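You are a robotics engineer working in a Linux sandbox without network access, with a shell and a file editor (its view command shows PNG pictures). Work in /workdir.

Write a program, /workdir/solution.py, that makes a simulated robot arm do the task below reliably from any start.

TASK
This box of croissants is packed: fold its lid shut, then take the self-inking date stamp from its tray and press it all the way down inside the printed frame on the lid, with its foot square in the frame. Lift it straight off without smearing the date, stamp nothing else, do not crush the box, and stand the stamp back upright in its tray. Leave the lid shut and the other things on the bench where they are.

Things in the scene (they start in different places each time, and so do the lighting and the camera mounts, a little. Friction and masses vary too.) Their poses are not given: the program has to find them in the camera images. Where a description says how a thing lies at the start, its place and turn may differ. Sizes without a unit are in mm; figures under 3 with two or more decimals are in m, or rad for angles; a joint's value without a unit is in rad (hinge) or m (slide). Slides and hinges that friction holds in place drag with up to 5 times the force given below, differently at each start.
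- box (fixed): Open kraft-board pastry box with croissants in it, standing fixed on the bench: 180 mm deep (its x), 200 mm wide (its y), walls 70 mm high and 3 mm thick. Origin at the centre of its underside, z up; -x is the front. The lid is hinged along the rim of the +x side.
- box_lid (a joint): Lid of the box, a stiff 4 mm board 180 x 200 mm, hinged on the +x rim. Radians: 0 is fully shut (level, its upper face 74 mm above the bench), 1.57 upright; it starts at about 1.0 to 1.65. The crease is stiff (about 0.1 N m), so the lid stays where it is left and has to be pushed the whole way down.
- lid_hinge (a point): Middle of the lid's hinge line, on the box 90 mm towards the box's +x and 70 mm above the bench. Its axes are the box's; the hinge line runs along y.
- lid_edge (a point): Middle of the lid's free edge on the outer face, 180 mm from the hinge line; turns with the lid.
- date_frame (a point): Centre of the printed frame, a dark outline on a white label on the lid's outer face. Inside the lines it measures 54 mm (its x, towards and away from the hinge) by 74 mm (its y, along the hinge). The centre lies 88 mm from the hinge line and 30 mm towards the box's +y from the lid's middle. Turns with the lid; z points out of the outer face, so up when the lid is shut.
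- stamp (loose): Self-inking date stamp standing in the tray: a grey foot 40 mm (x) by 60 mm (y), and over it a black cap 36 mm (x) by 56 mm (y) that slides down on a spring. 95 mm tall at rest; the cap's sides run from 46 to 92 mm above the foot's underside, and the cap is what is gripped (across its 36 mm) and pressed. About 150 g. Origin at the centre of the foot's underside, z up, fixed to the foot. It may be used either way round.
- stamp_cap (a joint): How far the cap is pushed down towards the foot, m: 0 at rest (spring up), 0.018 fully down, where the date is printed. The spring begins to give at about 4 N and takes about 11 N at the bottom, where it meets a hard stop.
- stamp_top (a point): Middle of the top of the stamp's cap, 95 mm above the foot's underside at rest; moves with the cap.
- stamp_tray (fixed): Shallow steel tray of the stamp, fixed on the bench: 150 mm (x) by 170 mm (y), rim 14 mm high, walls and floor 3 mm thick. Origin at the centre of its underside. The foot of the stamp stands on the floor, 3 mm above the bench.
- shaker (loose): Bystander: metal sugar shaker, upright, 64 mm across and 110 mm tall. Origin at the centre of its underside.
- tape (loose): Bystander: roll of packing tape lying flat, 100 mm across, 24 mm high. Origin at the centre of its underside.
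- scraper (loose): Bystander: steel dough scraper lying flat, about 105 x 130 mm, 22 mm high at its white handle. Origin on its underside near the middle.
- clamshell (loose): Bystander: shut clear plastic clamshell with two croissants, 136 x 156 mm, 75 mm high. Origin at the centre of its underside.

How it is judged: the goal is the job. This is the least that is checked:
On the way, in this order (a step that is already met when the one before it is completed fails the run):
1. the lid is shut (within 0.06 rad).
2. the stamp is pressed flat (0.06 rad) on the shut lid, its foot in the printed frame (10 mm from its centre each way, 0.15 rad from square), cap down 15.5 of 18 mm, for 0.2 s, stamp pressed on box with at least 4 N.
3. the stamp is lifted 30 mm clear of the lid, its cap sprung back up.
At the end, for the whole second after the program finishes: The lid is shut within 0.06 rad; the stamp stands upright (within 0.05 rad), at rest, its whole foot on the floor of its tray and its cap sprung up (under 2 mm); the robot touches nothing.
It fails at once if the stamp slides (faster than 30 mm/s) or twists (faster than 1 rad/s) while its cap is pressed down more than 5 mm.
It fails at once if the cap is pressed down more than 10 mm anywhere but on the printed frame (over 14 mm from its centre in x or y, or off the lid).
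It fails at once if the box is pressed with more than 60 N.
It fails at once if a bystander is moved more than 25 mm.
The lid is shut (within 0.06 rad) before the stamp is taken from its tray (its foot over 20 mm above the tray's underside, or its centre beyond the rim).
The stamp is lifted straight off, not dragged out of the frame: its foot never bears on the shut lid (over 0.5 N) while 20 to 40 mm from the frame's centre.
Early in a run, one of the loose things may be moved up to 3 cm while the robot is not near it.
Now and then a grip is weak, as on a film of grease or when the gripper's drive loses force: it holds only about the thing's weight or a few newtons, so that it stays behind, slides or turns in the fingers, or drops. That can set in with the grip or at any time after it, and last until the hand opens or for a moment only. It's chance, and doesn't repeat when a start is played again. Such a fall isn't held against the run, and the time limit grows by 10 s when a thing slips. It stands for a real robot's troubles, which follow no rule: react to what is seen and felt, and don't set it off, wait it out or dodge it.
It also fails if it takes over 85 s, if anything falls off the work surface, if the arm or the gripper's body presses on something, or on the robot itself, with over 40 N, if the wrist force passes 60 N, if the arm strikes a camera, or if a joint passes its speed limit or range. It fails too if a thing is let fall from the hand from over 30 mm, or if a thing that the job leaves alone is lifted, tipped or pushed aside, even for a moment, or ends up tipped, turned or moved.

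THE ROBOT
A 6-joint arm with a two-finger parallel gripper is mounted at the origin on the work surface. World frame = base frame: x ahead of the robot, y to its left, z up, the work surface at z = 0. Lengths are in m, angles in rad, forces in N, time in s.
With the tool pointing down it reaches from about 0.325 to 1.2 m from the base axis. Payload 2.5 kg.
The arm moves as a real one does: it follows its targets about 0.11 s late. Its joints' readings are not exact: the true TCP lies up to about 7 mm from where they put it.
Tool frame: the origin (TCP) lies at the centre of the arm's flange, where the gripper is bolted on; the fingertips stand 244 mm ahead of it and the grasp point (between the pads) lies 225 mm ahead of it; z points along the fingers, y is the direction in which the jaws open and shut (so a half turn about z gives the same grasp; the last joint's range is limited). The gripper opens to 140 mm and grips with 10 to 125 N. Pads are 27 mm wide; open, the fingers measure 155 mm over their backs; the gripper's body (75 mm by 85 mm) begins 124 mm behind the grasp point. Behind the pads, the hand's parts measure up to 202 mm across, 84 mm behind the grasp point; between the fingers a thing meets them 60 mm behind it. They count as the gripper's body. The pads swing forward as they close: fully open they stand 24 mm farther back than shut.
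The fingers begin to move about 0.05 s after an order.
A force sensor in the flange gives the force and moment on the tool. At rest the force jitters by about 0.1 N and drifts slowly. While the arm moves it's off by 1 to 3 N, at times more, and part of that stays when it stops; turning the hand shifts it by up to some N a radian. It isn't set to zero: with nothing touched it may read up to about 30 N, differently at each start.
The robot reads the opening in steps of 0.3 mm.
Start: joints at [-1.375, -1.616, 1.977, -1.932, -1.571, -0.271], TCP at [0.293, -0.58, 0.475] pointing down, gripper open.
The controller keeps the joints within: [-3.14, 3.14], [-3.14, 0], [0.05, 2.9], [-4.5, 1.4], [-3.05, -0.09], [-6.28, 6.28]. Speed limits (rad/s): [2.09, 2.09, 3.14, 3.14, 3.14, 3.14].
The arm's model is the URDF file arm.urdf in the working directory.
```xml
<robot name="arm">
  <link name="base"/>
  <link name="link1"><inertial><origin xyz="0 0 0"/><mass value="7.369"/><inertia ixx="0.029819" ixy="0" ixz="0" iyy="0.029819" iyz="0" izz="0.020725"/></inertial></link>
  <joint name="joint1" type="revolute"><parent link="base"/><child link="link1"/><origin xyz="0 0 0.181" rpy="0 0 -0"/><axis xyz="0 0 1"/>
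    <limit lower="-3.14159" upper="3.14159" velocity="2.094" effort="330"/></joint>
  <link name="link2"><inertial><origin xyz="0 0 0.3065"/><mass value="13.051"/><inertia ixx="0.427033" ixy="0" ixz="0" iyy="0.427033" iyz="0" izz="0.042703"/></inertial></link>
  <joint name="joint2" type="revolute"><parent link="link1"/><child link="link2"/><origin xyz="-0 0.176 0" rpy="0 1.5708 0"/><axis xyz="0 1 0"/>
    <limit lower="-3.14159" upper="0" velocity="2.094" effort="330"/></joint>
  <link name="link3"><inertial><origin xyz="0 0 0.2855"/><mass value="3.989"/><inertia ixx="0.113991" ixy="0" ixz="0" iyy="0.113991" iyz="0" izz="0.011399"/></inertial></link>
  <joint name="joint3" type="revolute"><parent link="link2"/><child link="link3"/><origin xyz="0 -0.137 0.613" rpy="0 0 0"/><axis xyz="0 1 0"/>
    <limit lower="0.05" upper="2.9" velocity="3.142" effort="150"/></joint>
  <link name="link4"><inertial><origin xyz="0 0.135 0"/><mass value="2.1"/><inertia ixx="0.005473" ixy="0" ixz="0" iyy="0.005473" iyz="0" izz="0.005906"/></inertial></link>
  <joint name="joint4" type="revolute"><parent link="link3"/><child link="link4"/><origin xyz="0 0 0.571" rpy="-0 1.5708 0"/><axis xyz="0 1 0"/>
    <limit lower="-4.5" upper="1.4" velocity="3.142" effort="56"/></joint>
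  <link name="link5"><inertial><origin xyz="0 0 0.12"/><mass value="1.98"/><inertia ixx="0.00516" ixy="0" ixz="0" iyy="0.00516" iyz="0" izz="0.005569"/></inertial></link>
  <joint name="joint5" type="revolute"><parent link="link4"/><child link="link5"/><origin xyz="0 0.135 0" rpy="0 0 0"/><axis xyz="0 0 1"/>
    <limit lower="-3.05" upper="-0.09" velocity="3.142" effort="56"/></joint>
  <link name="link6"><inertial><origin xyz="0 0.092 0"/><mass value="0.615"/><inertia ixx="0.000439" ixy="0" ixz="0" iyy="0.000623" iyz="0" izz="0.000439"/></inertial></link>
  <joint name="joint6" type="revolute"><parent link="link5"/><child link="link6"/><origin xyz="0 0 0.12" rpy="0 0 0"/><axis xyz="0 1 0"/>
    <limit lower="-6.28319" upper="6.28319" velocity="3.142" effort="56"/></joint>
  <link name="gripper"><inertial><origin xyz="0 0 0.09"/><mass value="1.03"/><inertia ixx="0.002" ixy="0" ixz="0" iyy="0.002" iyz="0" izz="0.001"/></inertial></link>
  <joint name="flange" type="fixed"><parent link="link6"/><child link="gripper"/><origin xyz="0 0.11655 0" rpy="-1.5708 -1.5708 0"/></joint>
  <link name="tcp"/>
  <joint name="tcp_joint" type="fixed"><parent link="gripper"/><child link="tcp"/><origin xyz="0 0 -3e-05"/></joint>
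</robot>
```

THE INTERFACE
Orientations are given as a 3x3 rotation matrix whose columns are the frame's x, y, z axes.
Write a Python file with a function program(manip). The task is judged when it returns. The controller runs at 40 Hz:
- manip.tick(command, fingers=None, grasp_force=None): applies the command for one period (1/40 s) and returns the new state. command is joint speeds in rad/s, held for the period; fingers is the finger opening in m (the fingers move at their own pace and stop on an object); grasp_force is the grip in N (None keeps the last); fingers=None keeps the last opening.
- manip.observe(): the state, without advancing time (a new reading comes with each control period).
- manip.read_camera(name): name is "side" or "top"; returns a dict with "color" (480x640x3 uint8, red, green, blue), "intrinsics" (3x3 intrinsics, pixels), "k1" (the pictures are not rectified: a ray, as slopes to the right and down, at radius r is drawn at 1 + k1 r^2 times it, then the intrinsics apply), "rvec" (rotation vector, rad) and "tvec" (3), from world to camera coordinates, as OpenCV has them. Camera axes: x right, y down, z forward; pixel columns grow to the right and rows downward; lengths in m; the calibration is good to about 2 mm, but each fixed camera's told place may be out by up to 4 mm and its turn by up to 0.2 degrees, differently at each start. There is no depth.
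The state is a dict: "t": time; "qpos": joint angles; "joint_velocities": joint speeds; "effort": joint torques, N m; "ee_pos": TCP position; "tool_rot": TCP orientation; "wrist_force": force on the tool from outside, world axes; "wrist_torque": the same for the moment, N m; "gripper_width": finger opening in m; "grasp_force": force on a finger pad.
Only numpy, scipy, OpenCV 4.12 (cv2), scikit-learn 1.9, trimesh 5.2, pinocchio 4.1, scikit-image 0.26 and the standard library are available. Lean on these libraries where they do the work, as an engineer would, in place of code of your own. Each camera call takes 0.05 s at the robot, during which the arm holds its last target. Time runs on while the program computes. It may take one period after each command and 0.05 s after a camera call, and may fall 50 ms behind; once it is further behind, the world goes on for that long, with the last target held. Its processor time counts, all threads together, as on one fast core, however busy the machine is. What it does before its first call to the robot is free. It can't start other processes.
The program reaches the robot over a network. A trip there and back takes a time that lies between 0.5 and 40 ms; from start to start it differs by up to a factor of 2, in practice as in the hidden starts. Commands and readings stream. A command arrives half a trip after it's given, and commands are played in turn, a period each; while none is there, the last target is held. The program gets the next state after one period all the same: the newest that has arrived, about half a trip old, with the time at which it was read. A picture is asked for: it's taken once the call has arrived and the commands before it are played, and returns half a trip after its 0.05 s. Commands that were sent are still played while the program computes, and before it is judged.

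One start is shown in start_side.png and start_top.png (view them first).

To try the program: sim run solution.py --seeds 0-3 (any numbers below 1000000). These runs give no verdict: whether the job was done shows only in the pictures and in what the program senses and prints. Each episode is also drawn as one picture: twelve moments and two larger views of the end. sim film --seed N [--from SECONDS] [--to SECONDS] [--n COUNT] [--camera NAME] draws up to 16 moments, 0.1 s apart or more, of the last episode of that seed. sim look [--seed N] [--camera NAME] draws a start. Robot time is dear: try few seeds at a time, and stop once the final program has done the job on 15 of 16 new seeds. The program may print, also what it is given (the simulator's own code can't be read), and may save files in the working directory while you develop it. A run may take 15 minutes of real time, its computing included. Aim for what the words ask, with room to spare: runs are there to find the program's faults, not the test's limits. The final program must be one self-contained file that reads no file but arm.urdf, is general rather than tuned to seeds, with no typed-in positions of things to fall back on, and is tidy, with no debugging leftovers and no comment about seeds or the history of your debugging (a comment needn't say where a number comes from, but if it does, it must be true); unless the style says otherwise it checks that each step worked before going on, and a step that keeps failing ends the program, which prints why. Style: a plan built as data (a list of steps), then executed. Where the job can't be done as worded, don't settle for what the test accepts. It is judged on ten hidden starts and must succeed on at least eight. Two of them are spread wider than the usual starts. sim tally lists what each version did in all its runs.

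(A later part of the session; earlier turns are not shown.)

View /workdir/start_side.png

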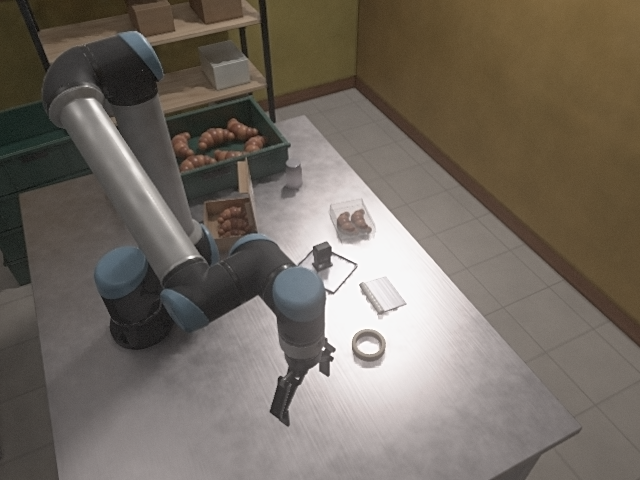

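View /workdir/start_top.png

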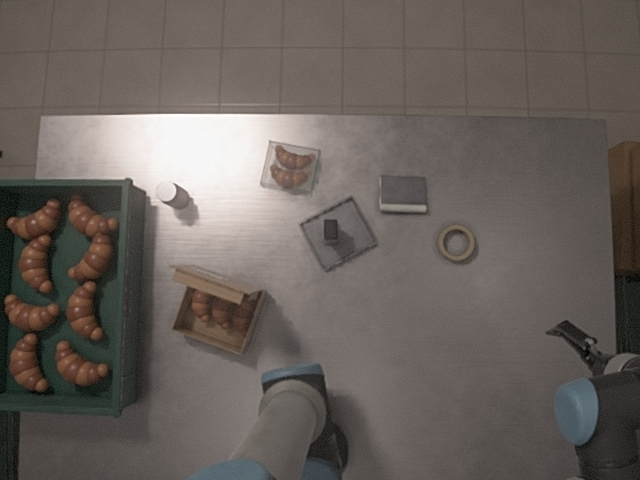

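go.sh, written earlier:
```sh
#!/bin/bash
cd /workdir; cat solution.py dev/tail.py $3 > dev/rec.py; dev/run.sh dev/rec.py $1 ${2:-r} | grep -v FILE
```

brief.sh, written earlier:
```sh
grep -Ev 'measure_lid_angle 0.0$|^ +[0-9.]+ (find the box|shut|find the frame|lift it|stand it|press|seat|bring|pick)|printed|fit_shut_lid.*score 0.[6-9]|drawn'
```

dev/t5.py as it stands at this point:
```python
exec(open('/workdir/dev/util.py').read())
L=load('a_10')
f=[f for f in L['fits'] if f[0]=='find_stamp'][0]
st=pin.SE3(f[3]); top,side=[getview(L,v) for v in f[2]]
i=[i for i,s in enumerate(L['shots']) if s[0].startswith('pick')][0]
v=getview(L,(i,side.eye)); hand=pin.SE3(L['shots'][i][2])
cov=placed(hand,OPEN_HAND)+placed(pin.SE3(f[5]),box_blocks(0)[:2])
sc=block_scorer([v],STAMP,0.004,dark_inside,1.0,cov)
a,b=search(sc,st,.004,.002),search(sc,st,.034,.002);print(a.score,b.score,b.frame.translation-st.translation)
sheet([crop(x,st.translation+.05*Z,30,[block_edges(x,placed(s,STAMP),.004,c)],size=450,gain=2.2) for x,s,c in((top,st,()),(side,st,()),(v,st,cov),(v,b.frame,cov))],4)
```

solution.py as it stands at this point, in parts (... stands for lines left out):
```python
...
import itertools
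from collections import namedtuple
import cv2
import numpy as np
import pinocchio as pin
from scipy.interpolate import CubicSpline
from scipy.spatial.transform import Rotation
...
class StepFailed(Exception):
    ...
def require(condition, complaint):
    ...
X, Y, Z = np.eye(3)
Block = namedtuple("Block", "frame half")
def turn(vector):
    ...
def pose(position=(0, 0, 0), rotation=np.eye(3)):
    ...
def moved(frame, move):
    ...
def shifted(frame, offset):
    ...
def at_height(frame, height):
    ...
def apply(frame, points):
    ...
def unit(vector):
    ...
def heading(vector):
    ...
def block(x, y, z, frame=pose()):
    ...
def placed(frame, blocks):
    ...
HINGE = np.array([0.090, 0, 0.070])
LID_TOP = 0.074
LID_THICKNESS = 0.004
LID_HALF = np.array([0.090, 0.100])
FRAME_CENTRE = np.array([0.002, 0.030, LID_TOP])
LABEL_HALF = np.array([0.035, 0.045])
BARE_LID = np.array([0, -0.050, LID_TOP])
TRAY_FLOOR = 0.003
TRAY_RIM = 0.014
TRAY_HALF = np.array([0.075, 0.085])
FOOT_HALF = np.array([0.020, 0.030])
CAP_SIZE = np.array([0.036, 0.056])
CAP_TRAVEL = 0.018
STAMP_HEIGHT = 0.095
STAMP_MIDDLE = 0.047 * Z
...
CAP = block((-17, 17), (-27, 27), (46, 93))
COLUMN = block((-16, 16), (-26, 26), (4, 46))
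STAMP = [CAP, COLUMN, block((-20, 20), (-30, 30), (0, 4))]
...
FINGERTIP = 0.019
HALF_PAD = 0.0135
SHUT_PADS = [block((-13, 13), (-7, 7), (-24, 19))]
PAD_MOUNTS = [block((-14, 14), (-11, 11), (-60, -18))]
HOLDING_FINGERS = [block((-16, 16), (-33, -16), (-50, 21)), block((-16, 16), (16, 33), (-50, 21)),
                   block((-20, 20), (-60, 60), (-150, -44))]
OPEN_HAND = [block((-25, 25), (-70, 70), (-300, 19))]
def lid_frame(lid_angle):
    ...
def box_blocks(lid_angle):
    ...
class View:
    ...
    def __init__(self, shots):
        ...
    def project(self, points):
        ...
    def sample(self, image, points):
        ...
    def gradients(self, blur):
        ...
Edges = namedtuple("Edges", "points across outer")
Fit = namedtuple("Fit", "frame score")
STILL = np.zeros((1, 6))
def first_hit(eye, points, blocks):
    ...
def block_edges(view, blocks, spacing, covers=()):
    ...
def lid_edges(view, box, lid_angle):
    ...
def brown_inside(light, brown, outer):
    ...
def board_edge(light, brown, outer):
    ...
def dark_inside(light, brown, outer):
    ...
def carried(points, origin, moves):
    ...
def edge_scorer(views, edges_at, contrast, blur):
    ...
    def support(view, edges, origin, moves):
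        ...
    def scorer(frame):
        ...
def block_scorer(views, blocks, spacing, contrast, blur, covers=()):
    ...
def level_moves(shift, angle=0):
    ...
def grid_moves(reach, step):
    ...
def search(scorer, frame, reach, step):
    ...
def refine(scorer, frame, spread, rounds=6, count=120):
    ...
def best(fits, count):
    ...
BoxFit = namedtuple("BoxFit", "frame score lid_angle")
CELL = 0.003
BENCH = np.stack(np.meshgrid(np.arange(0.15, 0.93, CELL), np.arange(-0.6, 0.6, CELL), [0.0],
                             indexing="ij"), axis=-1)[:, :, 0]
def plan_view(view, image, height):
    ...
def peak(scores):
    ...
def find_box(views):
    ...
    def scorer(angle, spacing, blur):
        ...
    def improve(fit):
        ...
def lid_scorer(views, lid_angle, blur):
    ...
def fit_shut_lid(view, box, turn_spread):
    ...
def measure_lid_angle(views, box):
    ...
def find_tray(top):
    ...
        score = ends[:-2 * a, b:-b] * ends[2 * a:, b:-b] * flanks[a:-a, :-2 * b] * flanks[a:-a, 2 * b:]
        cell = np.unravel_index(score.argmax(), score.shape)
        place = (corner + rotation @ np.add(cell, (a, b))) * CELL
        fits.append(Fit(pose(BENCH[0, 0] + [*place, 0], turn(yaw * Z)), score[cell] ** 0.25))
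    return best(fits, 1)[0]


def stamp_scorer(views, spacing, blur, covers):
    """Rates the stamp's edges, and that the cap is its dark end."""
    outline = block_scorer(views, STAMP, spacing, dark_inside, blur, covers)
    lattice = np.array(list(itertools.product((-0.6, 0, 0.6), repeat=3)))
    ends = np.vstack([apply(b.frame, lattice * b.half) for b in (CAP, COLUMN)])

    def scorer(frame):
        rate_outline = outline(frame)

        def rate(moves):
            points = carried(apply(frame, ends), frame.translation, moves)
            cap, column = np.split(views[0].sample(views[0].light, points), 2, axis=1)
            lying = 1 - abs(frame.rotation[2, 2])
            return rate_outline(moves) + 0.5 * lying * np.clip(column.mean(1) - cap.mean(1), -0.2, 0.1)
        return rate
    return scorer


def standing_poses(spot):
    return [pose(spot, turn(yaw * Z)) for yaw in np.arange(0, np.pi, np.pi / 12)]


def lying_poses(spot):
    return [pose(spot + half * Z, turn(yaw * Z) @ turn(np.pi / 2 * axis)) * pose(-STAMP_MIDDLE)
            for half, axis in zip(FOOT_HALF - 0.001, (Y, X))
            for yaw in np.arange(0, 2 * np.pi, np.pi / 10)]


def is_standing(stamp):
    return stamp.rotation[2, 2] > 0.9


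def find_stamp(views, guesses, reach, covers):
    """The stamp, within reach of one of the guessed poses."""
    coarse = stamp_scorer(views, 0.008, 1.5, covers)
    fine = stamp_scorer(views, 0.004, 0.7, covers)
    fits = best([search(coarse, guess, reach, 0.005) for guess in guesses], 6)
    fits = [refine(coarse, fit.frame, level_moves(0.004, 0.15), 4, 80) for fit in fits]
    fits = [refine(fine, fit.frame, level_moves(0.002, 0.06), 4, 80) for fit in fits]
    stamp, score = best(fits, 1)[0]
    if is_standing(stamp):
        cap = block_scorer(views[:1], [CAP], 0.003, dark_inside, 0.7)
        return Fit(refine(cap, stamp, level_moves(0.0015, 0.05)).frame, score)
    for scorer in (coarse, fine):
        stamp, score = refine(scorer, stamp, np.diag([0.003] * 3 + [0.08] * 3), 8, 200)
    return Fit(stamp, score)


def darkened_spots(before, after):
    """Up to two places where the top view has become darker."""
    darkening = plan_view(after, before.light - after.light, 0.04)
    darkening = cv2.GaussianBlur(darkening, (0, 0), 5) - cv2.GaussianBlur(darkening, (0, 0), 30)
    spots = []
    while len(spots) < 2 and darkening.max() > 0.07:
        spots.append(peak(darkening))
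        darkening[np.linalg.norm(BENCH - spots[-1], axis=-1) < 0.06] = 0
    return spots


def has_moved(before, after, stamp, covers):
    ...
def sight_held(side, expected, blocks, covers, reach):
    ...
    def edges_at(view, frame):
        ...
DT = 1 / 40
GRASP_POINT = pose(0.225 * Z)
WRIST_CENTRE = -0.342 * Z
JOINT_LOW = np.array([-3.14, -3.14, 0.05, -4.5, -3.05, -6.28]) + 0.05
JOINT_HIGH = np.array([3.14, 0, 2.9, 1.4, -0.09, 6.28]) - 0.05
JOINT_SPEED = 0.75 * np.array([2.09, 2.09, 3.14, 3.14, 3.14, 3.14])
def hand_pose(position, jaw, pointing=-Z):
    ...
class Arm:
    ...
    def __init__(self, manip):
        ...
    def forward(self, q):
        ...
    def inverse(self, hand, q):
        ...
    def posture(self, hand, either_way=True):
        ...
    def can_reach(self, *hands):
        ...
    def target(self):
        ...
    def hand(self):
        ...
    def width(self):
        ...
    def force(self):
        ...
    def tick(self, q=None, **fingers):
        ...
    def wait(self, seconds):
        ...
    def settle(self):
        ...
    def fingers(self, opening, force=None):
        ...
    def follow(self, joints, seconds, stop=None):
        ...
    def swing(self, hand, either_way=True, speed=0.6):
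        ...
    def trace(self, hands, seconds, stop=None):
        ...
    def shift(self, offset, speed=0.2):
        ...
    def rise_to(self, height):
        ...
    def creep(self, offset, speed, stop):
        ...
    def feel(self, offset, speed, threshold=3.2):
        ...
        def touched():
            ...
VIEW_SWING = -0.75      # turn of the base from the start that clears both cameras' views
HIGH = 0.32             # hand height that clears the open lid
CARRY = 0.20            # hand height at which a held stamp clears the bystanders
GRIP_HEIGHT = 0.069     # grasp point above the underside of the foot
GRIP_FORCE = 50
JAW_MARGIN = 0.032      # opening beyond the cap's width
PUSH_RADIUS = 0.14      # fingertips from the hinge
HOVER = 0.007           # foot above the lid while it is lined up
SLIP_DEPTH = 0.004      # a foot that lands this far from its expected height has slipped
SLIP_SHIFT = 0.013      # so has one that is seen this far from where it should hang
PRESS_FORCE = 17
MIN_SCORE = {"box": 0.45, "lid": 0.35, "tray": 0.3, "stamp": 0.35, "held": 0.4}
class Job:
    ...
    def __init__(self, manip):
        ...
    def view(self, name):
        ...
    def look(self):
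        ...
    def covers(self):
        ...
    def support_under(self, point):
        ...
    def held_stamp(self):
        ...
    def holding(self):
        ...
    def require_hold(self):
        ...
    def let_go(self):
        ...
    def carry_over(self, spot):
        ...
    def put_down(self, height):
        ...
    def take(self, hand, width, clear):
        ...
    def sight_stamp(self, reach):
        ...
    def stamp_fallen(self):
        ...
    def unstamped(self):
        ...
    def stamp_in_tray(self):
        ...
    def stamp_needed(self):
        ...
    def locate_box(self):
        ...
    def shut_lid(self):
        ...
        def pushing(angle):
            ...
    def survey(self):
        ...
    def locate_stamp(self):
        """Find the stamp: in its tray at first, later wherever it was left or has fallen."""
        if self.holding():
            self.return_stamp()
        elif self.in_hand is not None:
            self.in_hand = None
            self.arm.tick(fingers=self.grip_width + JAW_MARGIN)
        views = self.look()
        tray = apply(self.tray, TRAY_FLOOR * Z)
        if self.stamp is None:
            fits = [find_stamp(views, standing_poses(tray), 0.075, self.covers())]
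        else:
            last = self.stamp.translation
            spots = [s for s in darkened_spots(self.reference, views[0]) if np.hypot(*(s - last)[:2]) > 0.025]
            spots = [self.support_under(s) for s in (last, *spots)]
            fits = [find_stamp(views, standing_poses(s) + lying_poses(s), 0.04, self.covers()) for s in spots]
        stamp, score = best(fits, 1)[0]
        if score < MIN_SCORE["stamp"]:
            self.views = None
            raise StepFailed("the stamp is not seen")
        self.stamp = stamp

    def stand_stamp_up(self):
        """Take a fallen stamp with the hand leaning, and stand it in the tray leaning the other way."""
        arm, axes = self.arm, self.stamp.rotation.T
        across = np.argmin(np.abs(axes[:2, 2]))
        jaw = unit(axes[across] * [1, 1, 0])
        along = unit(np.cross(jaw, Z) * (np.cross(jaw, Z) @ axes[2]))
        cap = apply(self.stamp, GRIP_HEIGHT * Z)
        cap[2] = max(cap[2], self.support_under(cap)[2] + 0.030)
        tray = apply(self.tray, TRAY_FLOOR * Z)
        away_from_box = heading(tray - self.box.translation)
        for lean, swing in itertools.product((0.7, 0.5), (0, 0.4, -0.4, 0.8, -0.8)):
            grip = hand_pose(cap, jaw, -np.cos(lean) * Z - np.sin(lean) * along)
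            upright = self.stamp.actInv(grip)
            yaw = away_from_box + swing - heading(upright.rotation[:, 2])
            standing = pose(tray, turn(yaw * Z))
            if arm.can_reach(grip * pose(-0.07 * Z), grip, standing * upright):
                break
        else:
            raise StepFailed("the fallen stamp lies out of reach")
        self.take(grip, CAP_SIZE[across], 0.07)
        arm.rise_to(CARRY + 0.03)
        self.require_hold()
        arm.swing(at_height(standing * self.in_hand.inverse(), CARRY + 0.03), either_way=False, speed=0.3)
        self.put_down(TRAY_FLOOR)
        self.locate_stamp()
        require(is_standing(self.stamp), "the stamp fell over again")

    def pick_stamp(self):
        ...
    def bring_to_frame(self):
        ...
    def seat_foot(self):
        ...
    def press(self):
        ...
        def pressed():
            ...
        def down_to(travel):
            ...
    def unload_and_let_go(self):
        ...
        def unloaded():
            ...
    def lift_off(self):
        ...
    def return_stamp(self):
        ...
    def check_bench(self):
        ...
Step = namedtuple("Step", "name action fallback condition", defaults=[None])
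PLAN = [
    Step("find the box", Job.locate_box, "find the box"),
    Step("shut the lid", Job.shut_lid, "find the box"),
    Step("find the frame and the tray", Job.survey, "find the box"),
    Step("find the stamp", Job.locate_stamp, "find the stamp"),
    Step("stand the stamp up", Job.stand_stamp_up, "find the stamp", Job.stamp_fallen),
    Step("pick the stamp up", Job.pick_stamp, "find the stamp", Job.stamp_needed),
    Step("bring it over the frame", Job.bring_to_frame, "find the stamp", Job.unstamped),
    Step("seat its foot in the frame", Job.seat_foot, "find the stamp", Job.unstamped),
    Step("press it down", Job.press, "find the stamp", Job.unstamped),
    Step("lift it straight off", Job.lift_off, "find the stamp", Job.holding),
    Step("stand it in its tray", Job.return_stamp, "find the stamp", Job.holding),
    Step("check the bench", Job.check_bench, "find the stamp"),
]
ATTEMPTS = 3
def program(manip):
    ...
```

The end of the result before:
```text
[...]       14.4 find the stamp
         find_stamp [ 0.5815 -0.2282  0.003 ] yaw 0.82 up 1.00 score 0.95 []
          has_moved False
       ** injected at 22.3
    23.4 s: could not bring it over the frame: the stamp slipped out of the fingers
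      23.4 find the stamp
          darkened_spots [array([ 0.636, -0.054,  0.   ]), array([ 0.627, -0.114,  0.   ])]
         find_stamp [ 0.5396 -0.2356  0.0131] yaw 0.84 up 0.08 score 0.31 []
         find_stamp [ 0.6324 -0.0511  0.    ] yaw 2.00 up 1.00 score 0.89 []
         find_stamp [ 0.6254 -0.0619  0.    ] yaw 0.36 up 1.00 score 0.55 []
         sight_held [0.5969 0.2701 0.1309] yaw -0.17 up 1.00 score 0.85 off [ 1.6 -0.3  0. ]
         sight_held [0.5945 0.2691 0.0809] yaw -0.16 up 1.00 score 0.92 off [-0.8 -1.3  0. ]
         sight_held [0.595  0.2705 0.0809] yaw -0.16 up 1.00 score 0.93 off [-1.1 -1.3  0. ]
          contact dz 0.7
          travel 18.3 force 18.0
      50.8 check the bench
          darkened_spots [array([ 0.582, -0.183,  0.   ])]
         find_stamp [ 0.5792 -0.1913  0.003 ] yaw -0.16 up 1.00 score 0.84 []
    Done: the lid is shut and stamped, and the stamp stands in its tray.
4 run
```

```bash
cd /workdir; python - <<'E'
s=open('/workdir/solution.py').read()
a=s.index('def stamp_scorer');b=s.index('def standing_poses')
s=s[:a]+'''def stamp_scorer(views, spacing, blur, covers):
    """Rates the stamp's edges, and that from above its cap is dark and is its darker end."""
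    top = views[0]
    outline = block_scorer(views, STAMP, spacing, dark_inside, blur, covers)
    darkness = cv2.blur(top.light, (61, 61)) - top.light
    lattice = np.array(list(itertools.product((-0.6, 0, 0.6), repeat=3)))
    ends = np.vstack([apply(b.frame, lattice * b.half) for b in (CAP, COLUMN)])

    def scorer(frame):
        rate_outline = outline(frame)

        def rate(moves):
            samples = top.sample(darkness, carried(apply(frame, ends), frame.translation, moves))
            cap, column = samples.reshape(len(moves), 2, -1).mean(2).T
            ends_differ = 0 if is_standing(frame) else 0.5 * np.clip(cap - column, -0.2, 0.1)
            return rate_outline(moves) + np.minimum(cap - 0.25, 0) + ends_differ
        return rate
    return scorer


'''+s[b:]
open('/workdir/solution.py','w').write(s)
E
cat > dev/t7.py <<'E'
exec(open('/workdir/dev/util.py').read())
for n in sys.argv[1:]:
    L=load(n); r=[]
    for f in [f for f in L['fits'] if f[0]=='find_stamp']:
        st=pin.SE3(f[3]); views=tuple(getview(L,v) for v in f[2]); cov=placed(pin.SE3(f[5]),box_blocks(0)[:2])
        dk=cv2.blur(views[0].light,(61,61))-views[0].light
        r.append('%s%.2f>%.2f(%.2f)'%('S' if is_standing(st) else 'L',block_scorer(views,STAMP,.004,dark_inside,.7,cov)(st)(STILL)[0],stamp_scorer(views,.004,.7,cov)(st)(STILL)[0],views[0].sample(dk,apply(st,[[[0,0,.07]]]))[0,0]))
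    print(n,*r)
E
python dev/t7.py r_{1,3,4,5,6,7,8,9} a_{2,10,11,12,13}
cat > dev/inj_top.py <<'E'

def topple(axis_idx, sign, where):
    done = []
    k = [i for i, s in enumerate(PLAN) if s.name.startswith('bring')][0]
    old = PLAN[k].action
    def act(job):
        if done: return old(job)
        done.append(1); arm = job.arm
        p = where(job); t0 = arm.state['t']
        arm.swing(at_height(pose(p, arm.target.rotation), 0.22))
        ax = arm.target.rotation[:, axis_idx]
        h = pose([p[0], p[1], 0.22], turn(sign * 0.9 * ax) @ arm.target.rotation)
        if not arm.can_reach(h): h = pose([p[0], p[1], 0.22], turn(-sign * 0.9 * ax) @ arm.target.rotation)
        arm.swing(h, False)
        arm.shift((p[2] + 0.105 - 0.22) * Z)
        arm.fingers(0.09); arm.wait(.3); arm.tick(fingers=0.09)
        arm.shift(0.1 * Z)
        print('   ** toppled, took %.1f' % (arm.state['t'] - t0))
        raise StepFailed('injected')
    PLAN[k] = PLAN[k]._replace(action=act)
E
(cat dev/inj_top.py; echo "topple(0,1,lambda j:j.tray.translation+[-.0,0,0])") > dev/inj_c.py
(cat dev/inj_top.py; echo "topple(1,1,lambda j:np.array([.42,-j.box.translation[1]*0+(j.tray.translation[1]+np.sign(j.tray.translation[1]-j.box.translation[1])*.17),0]))") > dev/inj_d.py
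dev/go.sh 14-15 c dev/inj_c.py | bash dev/brief.sh; dev/go.sh 12-13 d dev/inj_d.py | bash dev/brief.sh; ls -t pics | head -4
```

```text
r_1 S0.76>0.76(0.45) S0.61>0.61(0.41)
r_3 S1.02>1.02(0.45) S0.77>0.77(0.45)
r_4 S0.64>0.64(0.46) S0.61>0.61(0.46) S0.60>0.60(0.46)
r_5 S0.73>0.73(0.50) S0.67>0.67(0.41)
r_6 S0.57>0.57(0.39) S0.52>0.52(0.39)
r_7 S0.68>0.68(0.42) S0.66>0.66(0.41)
r_8 S0.55>0.55(0.43) S0.50>0.50(0.46)
r_9 S0.68>0.68(0.47) S0.82>0.82(0.50)
a_2 S0.94>0.94(0.55) S0.99>0.99(0.51) S0.99>0.99(0.51) S0.99>0.99(0.51)
a_10 S0.48>0.48(0.42) L0.19>0.15(0.11) S0.67>0.67(0.42) L0.30>0.35(0.42) S0.48>0.48(0.32) L0.27>0.32(0.32)
a_11 S0.78>0.78(0.53) L0.30>0.14(0.04) S0.83>0.83(0.48) L0.50>0.55(0.46) S0.87>0.87(0.53)
a_12 S0.64>0.64(0.54) L0.35>0.24(0.02) S0.80>0.80(0.47) L0.70>0.75(0.53) S0.73>0.73(0.50) L0.63>0.68(0.52)
a_13 S0.90>0.90(0.43) L0.29>0.19(0.07) S0.85>0.85(0.45) S0.50>0.50(0.47) S0.83>0.83(0.45)
seed 14: ran (52.35 s, 2.1 s of it while the program computed)
  peaks (forces smoothed over 0.04 s; joint_speed as a share of its limit): {'wrist_N': 22.76, 'joint_speed': 0.73}
         find_box [0.4407 0.0998 0.    ] yaw 0.26 up 1.00 score 0.82 [1.42]
         sight_held [0.4116 0.0506 0.093 ] yaw 0.26 up -1.00 score 1.12 off [-7.7  8.6  0. ]
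         find_tray [ 0.476  -0.1151  0.    ] yaw 0.23 up 1.00 score 0.69 []
          arm err [-7.7  8.6 -2.8] side [-0.7  7.2  0. ]
      13.7 find the stamp
         find_stamp [ 0.4794 -0.0969  0.003 ] yaw 0.40 up 1.00 score 0.85 []
          has_moved False
       ** toppled, took 3.4
    23.7 s: could not bring it over the frame: injected
      23.7 find the stamp
          darkened_spots [array([ 0.519, -0.114,  0.   ])]
         find_stamp [ 0.5105 -0.1089  0.003 ] yaw 0.38 up 1.00 score 0.74 []
         find_stamp [ 0.5105 -0.1089  0.003 ] yaw 0.38 up 1.00 score 0.74 []
         sight_held [0.4297 0.1315 0.1308] yaw -2.89 up 1.00 score 0.81 off [-0.9  2.9  0. ]
         sight_held [0.4284 0.1269 0.0809] yaw -2.89 up 1.00 score 0.77 off [-2.1 -1.7  0. ]
         sight_held [0.4301 0.1281 0.0808] yaw -2.89 up 1.00 score 0.76 off [-2.7 -2.2  0. ]
          contact dz 0.4
          travel 18.4 force 22.1
      47.5 check the bench
          darkened_spots [array([ 0.468, -0.132,  0.   ]), array([ 0.414, -0.105,  0.   ])]
         find_stamp [ 0.4753 -0.1139  0.003 ] yaw 0.23 up 1.00 score 0.81 []
         find_stamp [ 0.4045 -0.1337  0.0046] yaw 0.20 up 0.12 score 0.55 []
    Done: the lid is shut and stamped, and the stamp stands in its tray.
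seed 15: ran (53.72 s, 2.65 s of it while the program computed)
  peaks (forces smoothed over 0.04 s; joint_speed as a share of its limit): {'wrist_N': 22.9, 'joint_speed': 0.73}
         find_box [ 0.4004 -0.1881  0.    ] yaw -0.32 up 1.00 score 0.79 [1.6]
         sight_held [ 0.349  -0.2151  0.093 ] yaw -0.32 up -1.00 score 1.47 off [-1.8  9.5  0. ]
         find_tray [0.4268 0.0941 0.    ] yaw -0.17 up 1.00 score 0.62 []
          arm err [-1.8  9.5 -2.7] side [2.  3.5 0. ]
      12.4 find the stamp
         find_stamp [0.4604 0.1137 0.003 ] yaw 3.02 up 1.00 score 0.74 []
          has_moved False
       ** toppled, took 3.2
    22.9 s: could not bring it over the frame: injected
      22.9 find the stamp
          darkened_spots [array([0.393, 0.108, 0.   ]), array([0.357, 0.156, 0.   ])]
         find_stamp [0.4074 0.1772 0.0251] yaw -1.72 up 0.28 score 0.58 []
         find_stamp [0.3989 0.1061 0.003 ] yaw -0.28 up 1.00 score 0.77 []
         find_stamp [0.3989 0.1064 0.    ] yaw 2.86 up 1.00 score 0.77 []
         sight_held [ 0.4104 -0.1565  0.1309] yaw -0.32 up 1.00 score 0.88 off [-1.1  2.8  0. ]
         sight_held [ 0.4107 -0.1579  0.0809] yaw -0.32 up 1.00 score 0.92 off [-0.8  1.5  0. ]
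         sight_held [ 0.4107 -0.1587  0.0809] yaw -0.32 up 1.00 score 0.87 off [-1.7  2.3  0. ]
          contact dz 0.6
          travel 18.3 force 20.3
      48.4 check the bench
          darkened_spots [array([0.414, 0.093, 0.   ]), array([0.381, 0.144, 0.   ])]
         find_stamp [0.4254 0.0947 0.003 ] yaw 2.83 up 1.00 score 0.81 []
         find_stamp [0.4254 0.0948 0.003 ] yaw 2.83 up 1.00 score 0.81 []
    Done: the lid is shut and stamped, and the stamp stands in its tray.
2 run
seed 12: ran (71.23 s, 3.51 s of it while the program computed)
  peaks (forces smoothed over 0.04 s; joint_speed as a share of its limit): {'wrist_N': 19.92, 'joint_speed': 0.73}
         find_box [0.5673 0.2193 0.    ] yaw -0.25 up 1.00 score 0.72 [1.12]
         sight_held [0.5175 0.1831 0.093 ] yaw -0.25 up -1.00 score 1.36 off [-2.6  3.3  0. ]
         find_tray [ 0.5918 -0.0282  0.    ] yaw -0.37 up 1.00 score 0.68 []
          arm err [-2.6  3.3 -3.1] side [ 8.7 -3.6  0. ]
      14.2 find the stamp
         find_stamp [ 0.5982 -0.0786  0.003 ] yaw 2.28 up 1.00 score 0.66 []
          has_moved False
       ** toppled, took 3.6
    24.7 s: could not bring it over the frame: injected
      24.7 find the stamp
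          darkened_spots [array([ 0.414, -0.204,  0.   ]), array([ 0.462, -0.168,  0.   ])]
         find_stamp [ 0.6476 -0.0513  0.0188] yaw -0.37 up 0.15 score 0.29 []
         find_stamp [ 0.4738 -0.1739  0.0263] yaw -1.01 up -0.07 score 0.80 []
         find_stamp [ 0.4738 -0.1738  0.0263] yaw -1.01 up -0.07 score 0.80 []
      26.3 stand the stamp up
          darkened_spots [array([ 0.594, -0.015,  0.   ]), array([0.579, 0.045, 0.   ])]
         find_stamp [ 0.5904 -0.0242  0.003 ] yaw 0.06 up 1.00 score 0.80 []
         find_stamp [0.6265 0.0431 0.0151] yaw -1.96 up 0.20 score 0.51 []
         sight_held [0.5765 0.2448 0.1309] yaw 2.91 up 1.00 score 0.82 off [0.3 0.7 0. ]
         sight_held [0.5762 0.2426 0.0808] yaw 2.91 up 1.00 score 0.82 off [-0.1 -1.5  0. ]
         sight_held [0.5766 0.2431 0.0809] yaw 2.91 up 1.00 score 0.83 off [ 0.1 -2.5  0. ]
          contact dz 0.6
          travel 18.3 force 19.5
      66.2 check the bench
          darkened_spots [array([ 0.591, -0.018,  0.   ]), array([0.579, 0.042, 0.   ])]
         find_stamp [ 0.5893 -0.0291  0.003 ] yaw 2.92 up 1.00 score 0.75 []
         find_stamp [0.6197 0.033  0.0233] yaw -0.32 up -0.00 score 0.61 []
    Done: the lid is shut and stamped, and the stamp stands in its tray.
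seed 13: ran (58.21 s, 1.47 s of it while the program computed)
  peaks (forces smoothed over 0.04 s; joint_speed as a share of its limit): {'wrist_N': 21.05, 'joint_speed': 0.74}
         find_box [0.5887 0.2415 0.    ] yaw -0.19 up 1.00 score 0.67 [1.24]
         sight_held [0.5442 0.2029 0.093 ] yaw -0.19 up -1.00 score 1.57 off [-0.1  3.6  0. ]
         find_tray [ 0.5809 -0.1942  0.    ] yaw -0.47 up 1.00 score 0.48 []
          arm err [-0.1  3.6 -3. ] side [8.  0.5 0. ]
      14.3 find the stamp
         find_stamp [ 0.5816 -0.2283  0.003 ] yaw 0.82 up 1.00 score 0.95 []
          has_moved False
    22.4 s: could not bring it over the frame: the arm cannot reach [ 0.42  -0.364  0.143]
      22.4 find the stamp
          darkened_spots [array([ 0.582, -0.186,  0.   ])]
         find_stamp [ 0.5791 -0.1981  0.003 ] yaw -0.10 up 1.00 score 0.84 []
         sight_held [0.5941 0.2685 0.1309] yaw 2.98 up 1.00 score 0.83 off [-1.2 -2.   0. ]
         sight_held [0.5939 0.2684 0.0809] yaw 2.98 up 1.00 score 0.92 off [-1.4 -2.1  0. ]
         sight_held [0.5955 0.2693 0.0809] yaw 2.98 up 1.00 score 0.95 off [-1.2 -3.3  0. ]
          contact dz 0.7
          travel 18.4 force 19.2
      53.6 check the bench
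          darkened_spots [array([ 0.585, -0.186,  0.   ])]
         find_stamp [ 0.5793 -0.1939  0.003 ] yaw -0.16 up 1.00 score 0.82 []
    Done: the lid is shut and stamped, and the stamp stands in its tray.
2 run
film_34_13.png
film_34_12.png
film_32_15.png
film_32_14.png
```

```bash
cd /workdir; sim film --seed 12 --from 28 --to 43 --n 12; cat > dev/t8.py <<'E'
exec(open('/workdir/dev/util.py').read())
ims=[]
for n in sys.argv[1:]:
    L=load(n)
    for f in [f for f in L['fits'] if f[0]=='find_stamp']:
        st=pin.SE3(f[3]); views=tuple(getview(L,v) for v in f[2]); cov=placed(pin.SE3(f[5]),box_blocks(0)[:2])
        if not is_standing(st) and stamp_scorer(views,.004,.7,cov)(st)(STILL)[0]>.45:
            ims+=[crop(v,apply(st,STAMP_MIDDLE),36,[block_edges(v,placed(st,STAMP),.004,cov)],size=280) for v in views]
sheet(ims,6)
E
python dev/t8.py a_11 a_12 c_14 c_15 d_12
```

View /workdir/pics/z.png

```text
picture: /workdir/pics/part_0_12.png
```

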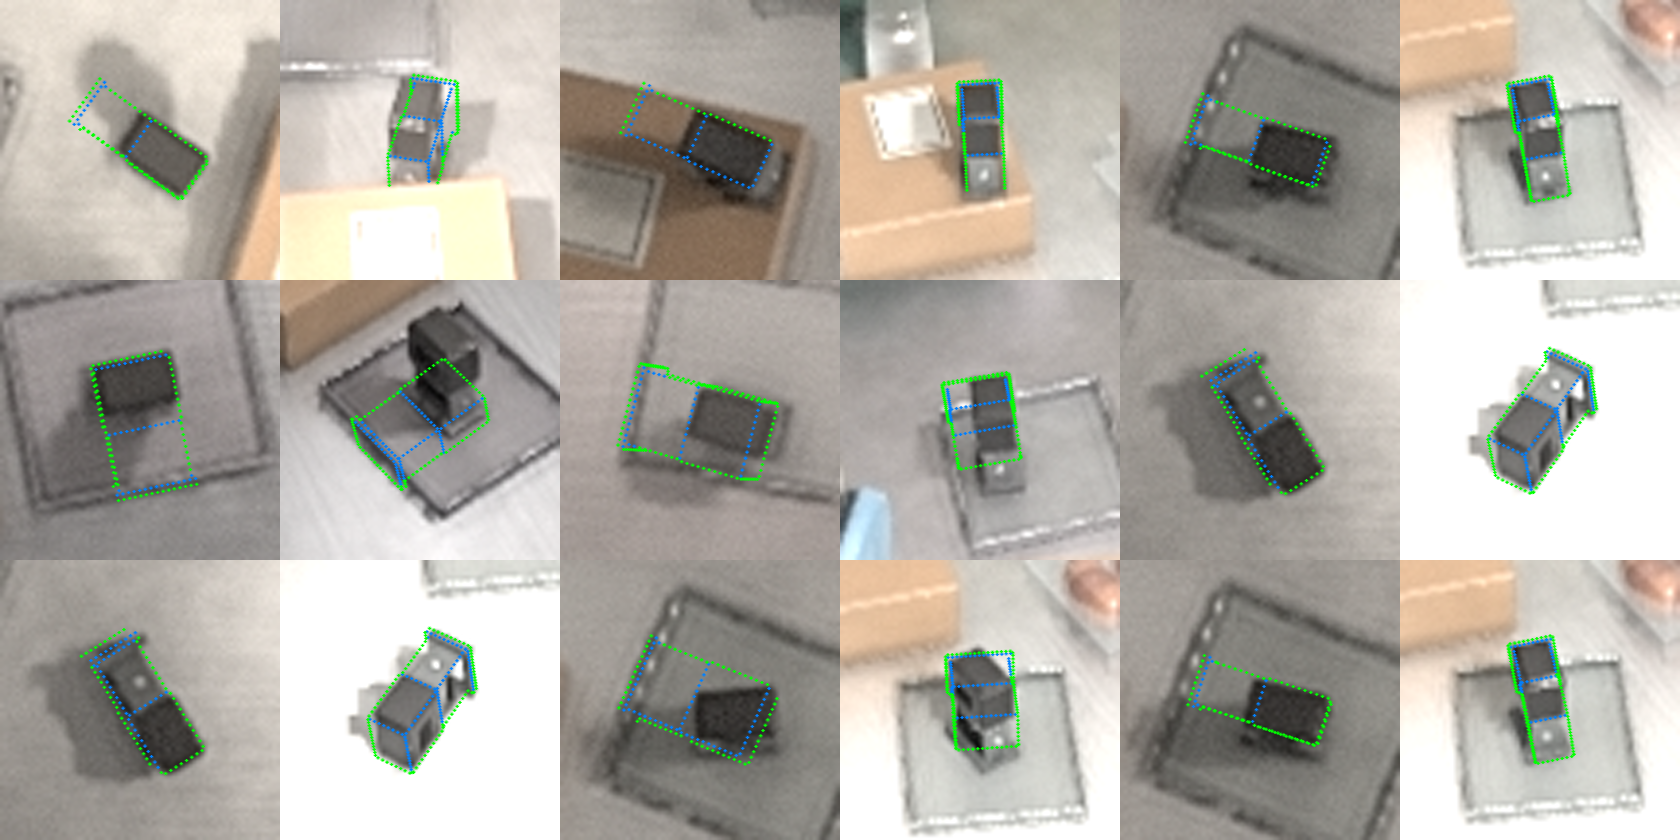

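```bash
cd /workdir; python - <<'E'
s=open('/workdir/solution.py').read()
s=s.replace("0.5 * np.clip(cap - column, -0.2, 0.1)","0.5 * np.clip(cap - column - 0.1, -0.3, 0)")
a=s.index('def find_stamp');b=s.index('def darkened_spots')
s=s[:a]+'''def match_stamp(views, guesses, reach, covers):
    """The best fit of the stamp that slides or turns one of the guessed poses."""
    coarse = stamp_scorer(views, 0.008, 1.5, covers)
    fine = stamp_scorer(views, 0.004, 0.7, covers)
    fits = best([search(coarse, guess, reach, 0.005) for guess in guesses], 4)
    fits = [refine(coarse, fit.frame, level_moves(0.004, 0.15), 4, 80) for fit in fits]
    return best([refine(fine, fit.frame, level_moves(0.002, 0.06), 4, 80) for fit in fits], 1)[0]


def find_standing_stamp(views, spot, reach, covers):
    guesses = [pose(spot, turn(yaw * Z)) for yaw in np.arange(0, np.pi, np.pi / 12)]
    stamp, score = match_stamp(views, guesses, reach, covers)
    cap = block_scorer(views[:1], [CAP], 0.003, dark_inside, 0.7)
    return Fit(refine(cap, stamp, level_moves(0.0015, 0.05)).frame, score)


def find_lying_stamp(views, spot, reach, covers):
    """A fallen stamp. Unlike a standing one, it shows the sides of its column from above."""
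    guesses = [pose(spot + half * Z, turn(yaw * Z) @ turn(np.pi / 2 * axis)) * pose(-STAMP_MIDDLE)
               for half, axis in zip(FOOT_HALF - 0.001, (Y, X))
               for yaw in np.arange(0, 2 * np.pi, np.pi / 10)]
    stamp, score = match_stamp(views, guesses, reach, covers)
    for spacing, blur in ((0.008, 1.5), (0.004, 0.7)):
        stamp, score = refine(stamp_scorer(views, spacing, blur, covers), stamp,
                              np.diag([0.003] * 3 + [0.07] * 3), 7, 160)
    ends = placed(stamp, [block((-22, 22), (-32, 32), span) for span in ((-2, 8), (42, 95))])
    column = block_scorer(views[:1], [COLUMN], 0.003, dark_inside, 0.7, ends)(stamp)(STILL)[0]
    return Fit(stamp, score + min(column - 0.4, 0))


'''+s[b:]
a=s.index('def standing_poses');b=s.index('def is_standing')
s=s[:a]+s[b:]
s=s.replace('''        tray = apply(self.tray, TRAY_FLOOR * Z)
        if self.stamp is None:
            fits = [find_stamp(views, standing_poses(tray), 0.075, self.covers())]''','''        if self.stamp is None:
            fits = [find_standing_stamp(views, apply(self.tray, TRAY_FLOOR * Z), 0.075, self.covers())]''')
s=s.replace('''            spots = [self.support_under(s) for s in (last, *spots)]
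            fits = [find_stamp(views, standing_poses(s) + lying_poses(s), 0.04, self.covers()) for s in spots]
''','''            fits = [find(views, self.support_under(spot), 0.04, self.covers())
                    for spot in (last, *spots) for find in (find_standing_stamp, find_lying_stamp)]
''')
open('/workdir/solution.py','w').write(s)
s=open('/workdir/dev/tail.py').read().replace("'find_stamp'","'find_standing_stamp','find_lying_stamp'")
open('/workdir/dev/tail.py','w').write(s)
E
cat > dev/t9.py <<'E'
exec(open('/workdir/dev/util.py').read())
for n in sys.argv[1:]:
    L=load(n); seen={}
    for f in [f for f in L['fits'] if f[0].endswith('_stamp')]: seen.setdefault(f[2][0][0],[]).append(f)
    for k,fs in seen.items():
        f=fs[0]; views=tuple(getview(L,v) for v in f[2]); box=pin.SE3(f[5]); cov=placed(box,box_blocks(0)[:2]); r=[]
        for f in fs:
            p=apply(pin.SE3(f[3]),STAMP_MIDDLE); p[2]=LID_TOP if np.all(np.abs(box.actInv(p)[:2])<LID_HALF) else 0.002
            r.append((find_standing_stamp(views,p,.04,cov).score,find_lying_stamp(views,p,.04,cov).score))
        print(n,k,np.max(r,0).round(2))
E
OMP_NUM_THREADS=1 python dev/t9.py r_{1,3,4,5,6,7,8,9} a_{2,10,11,12,13} c_14 c_15 d_12 | paste - - -
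```

View /workdir/pics/part_0_12.png

```text
r_1 3 [0.79 0.18]	r_1 10 [0.65 0.06]	r_3 3 [1.04 0.57]
r_3 10 [0.85 0.29]	r_4 3 [0.64 0.19]	r_4 10 [0.67 0.35]
r_5 3 [0.8  0.38]	r_5 10 [0.77 0.33]	r_6 3 [0.62 0.23]
r_6 11 [0.55 0.12]	r_7 3 [0.7 0.4]	r_7 10 [0.69 0.28]
r_8 3 [0.61 0.15]	r_8 12 [0.52 0.02]	r_9 3 [0.72 0.29]
r_9 10 [0.86 0.45]	a_2 3 [1.01 0.59]	a_2 10 [1.06 0.84]
a_10 3 [0.51 0.38]	a_10 6 [0.68 0.32]	a_10 11 [0.51 0.1 ]
a_11 3 [0.82 0.24]	a_11 6 [0.84 0.26]	a_11 11 [0.89 0.41]
a_12 3 [0.67 0.16]	a_12 6 [0.83 0.73]	a_12 12 [0.76 0.35]
a_13 3 [0.96 0.35]	a_13 6 [0.88 0.23]	a_13 12 [0.84 0.27]
c_14 3 [0.85 0.37]	c_14 6 [0.74 0.25]	c_14 12 [0.82 0.12]
c_15 3 [0.74 0.49]	c_15 6 [0.78 0.41]	c_15 12 [0.81 0.39]
d_12 3 [0.67 0.16]	d_12 6 [0.51 0.75]	d_12 8 [0.81 0.12]
d_12 14 [0.75 0.32]
```

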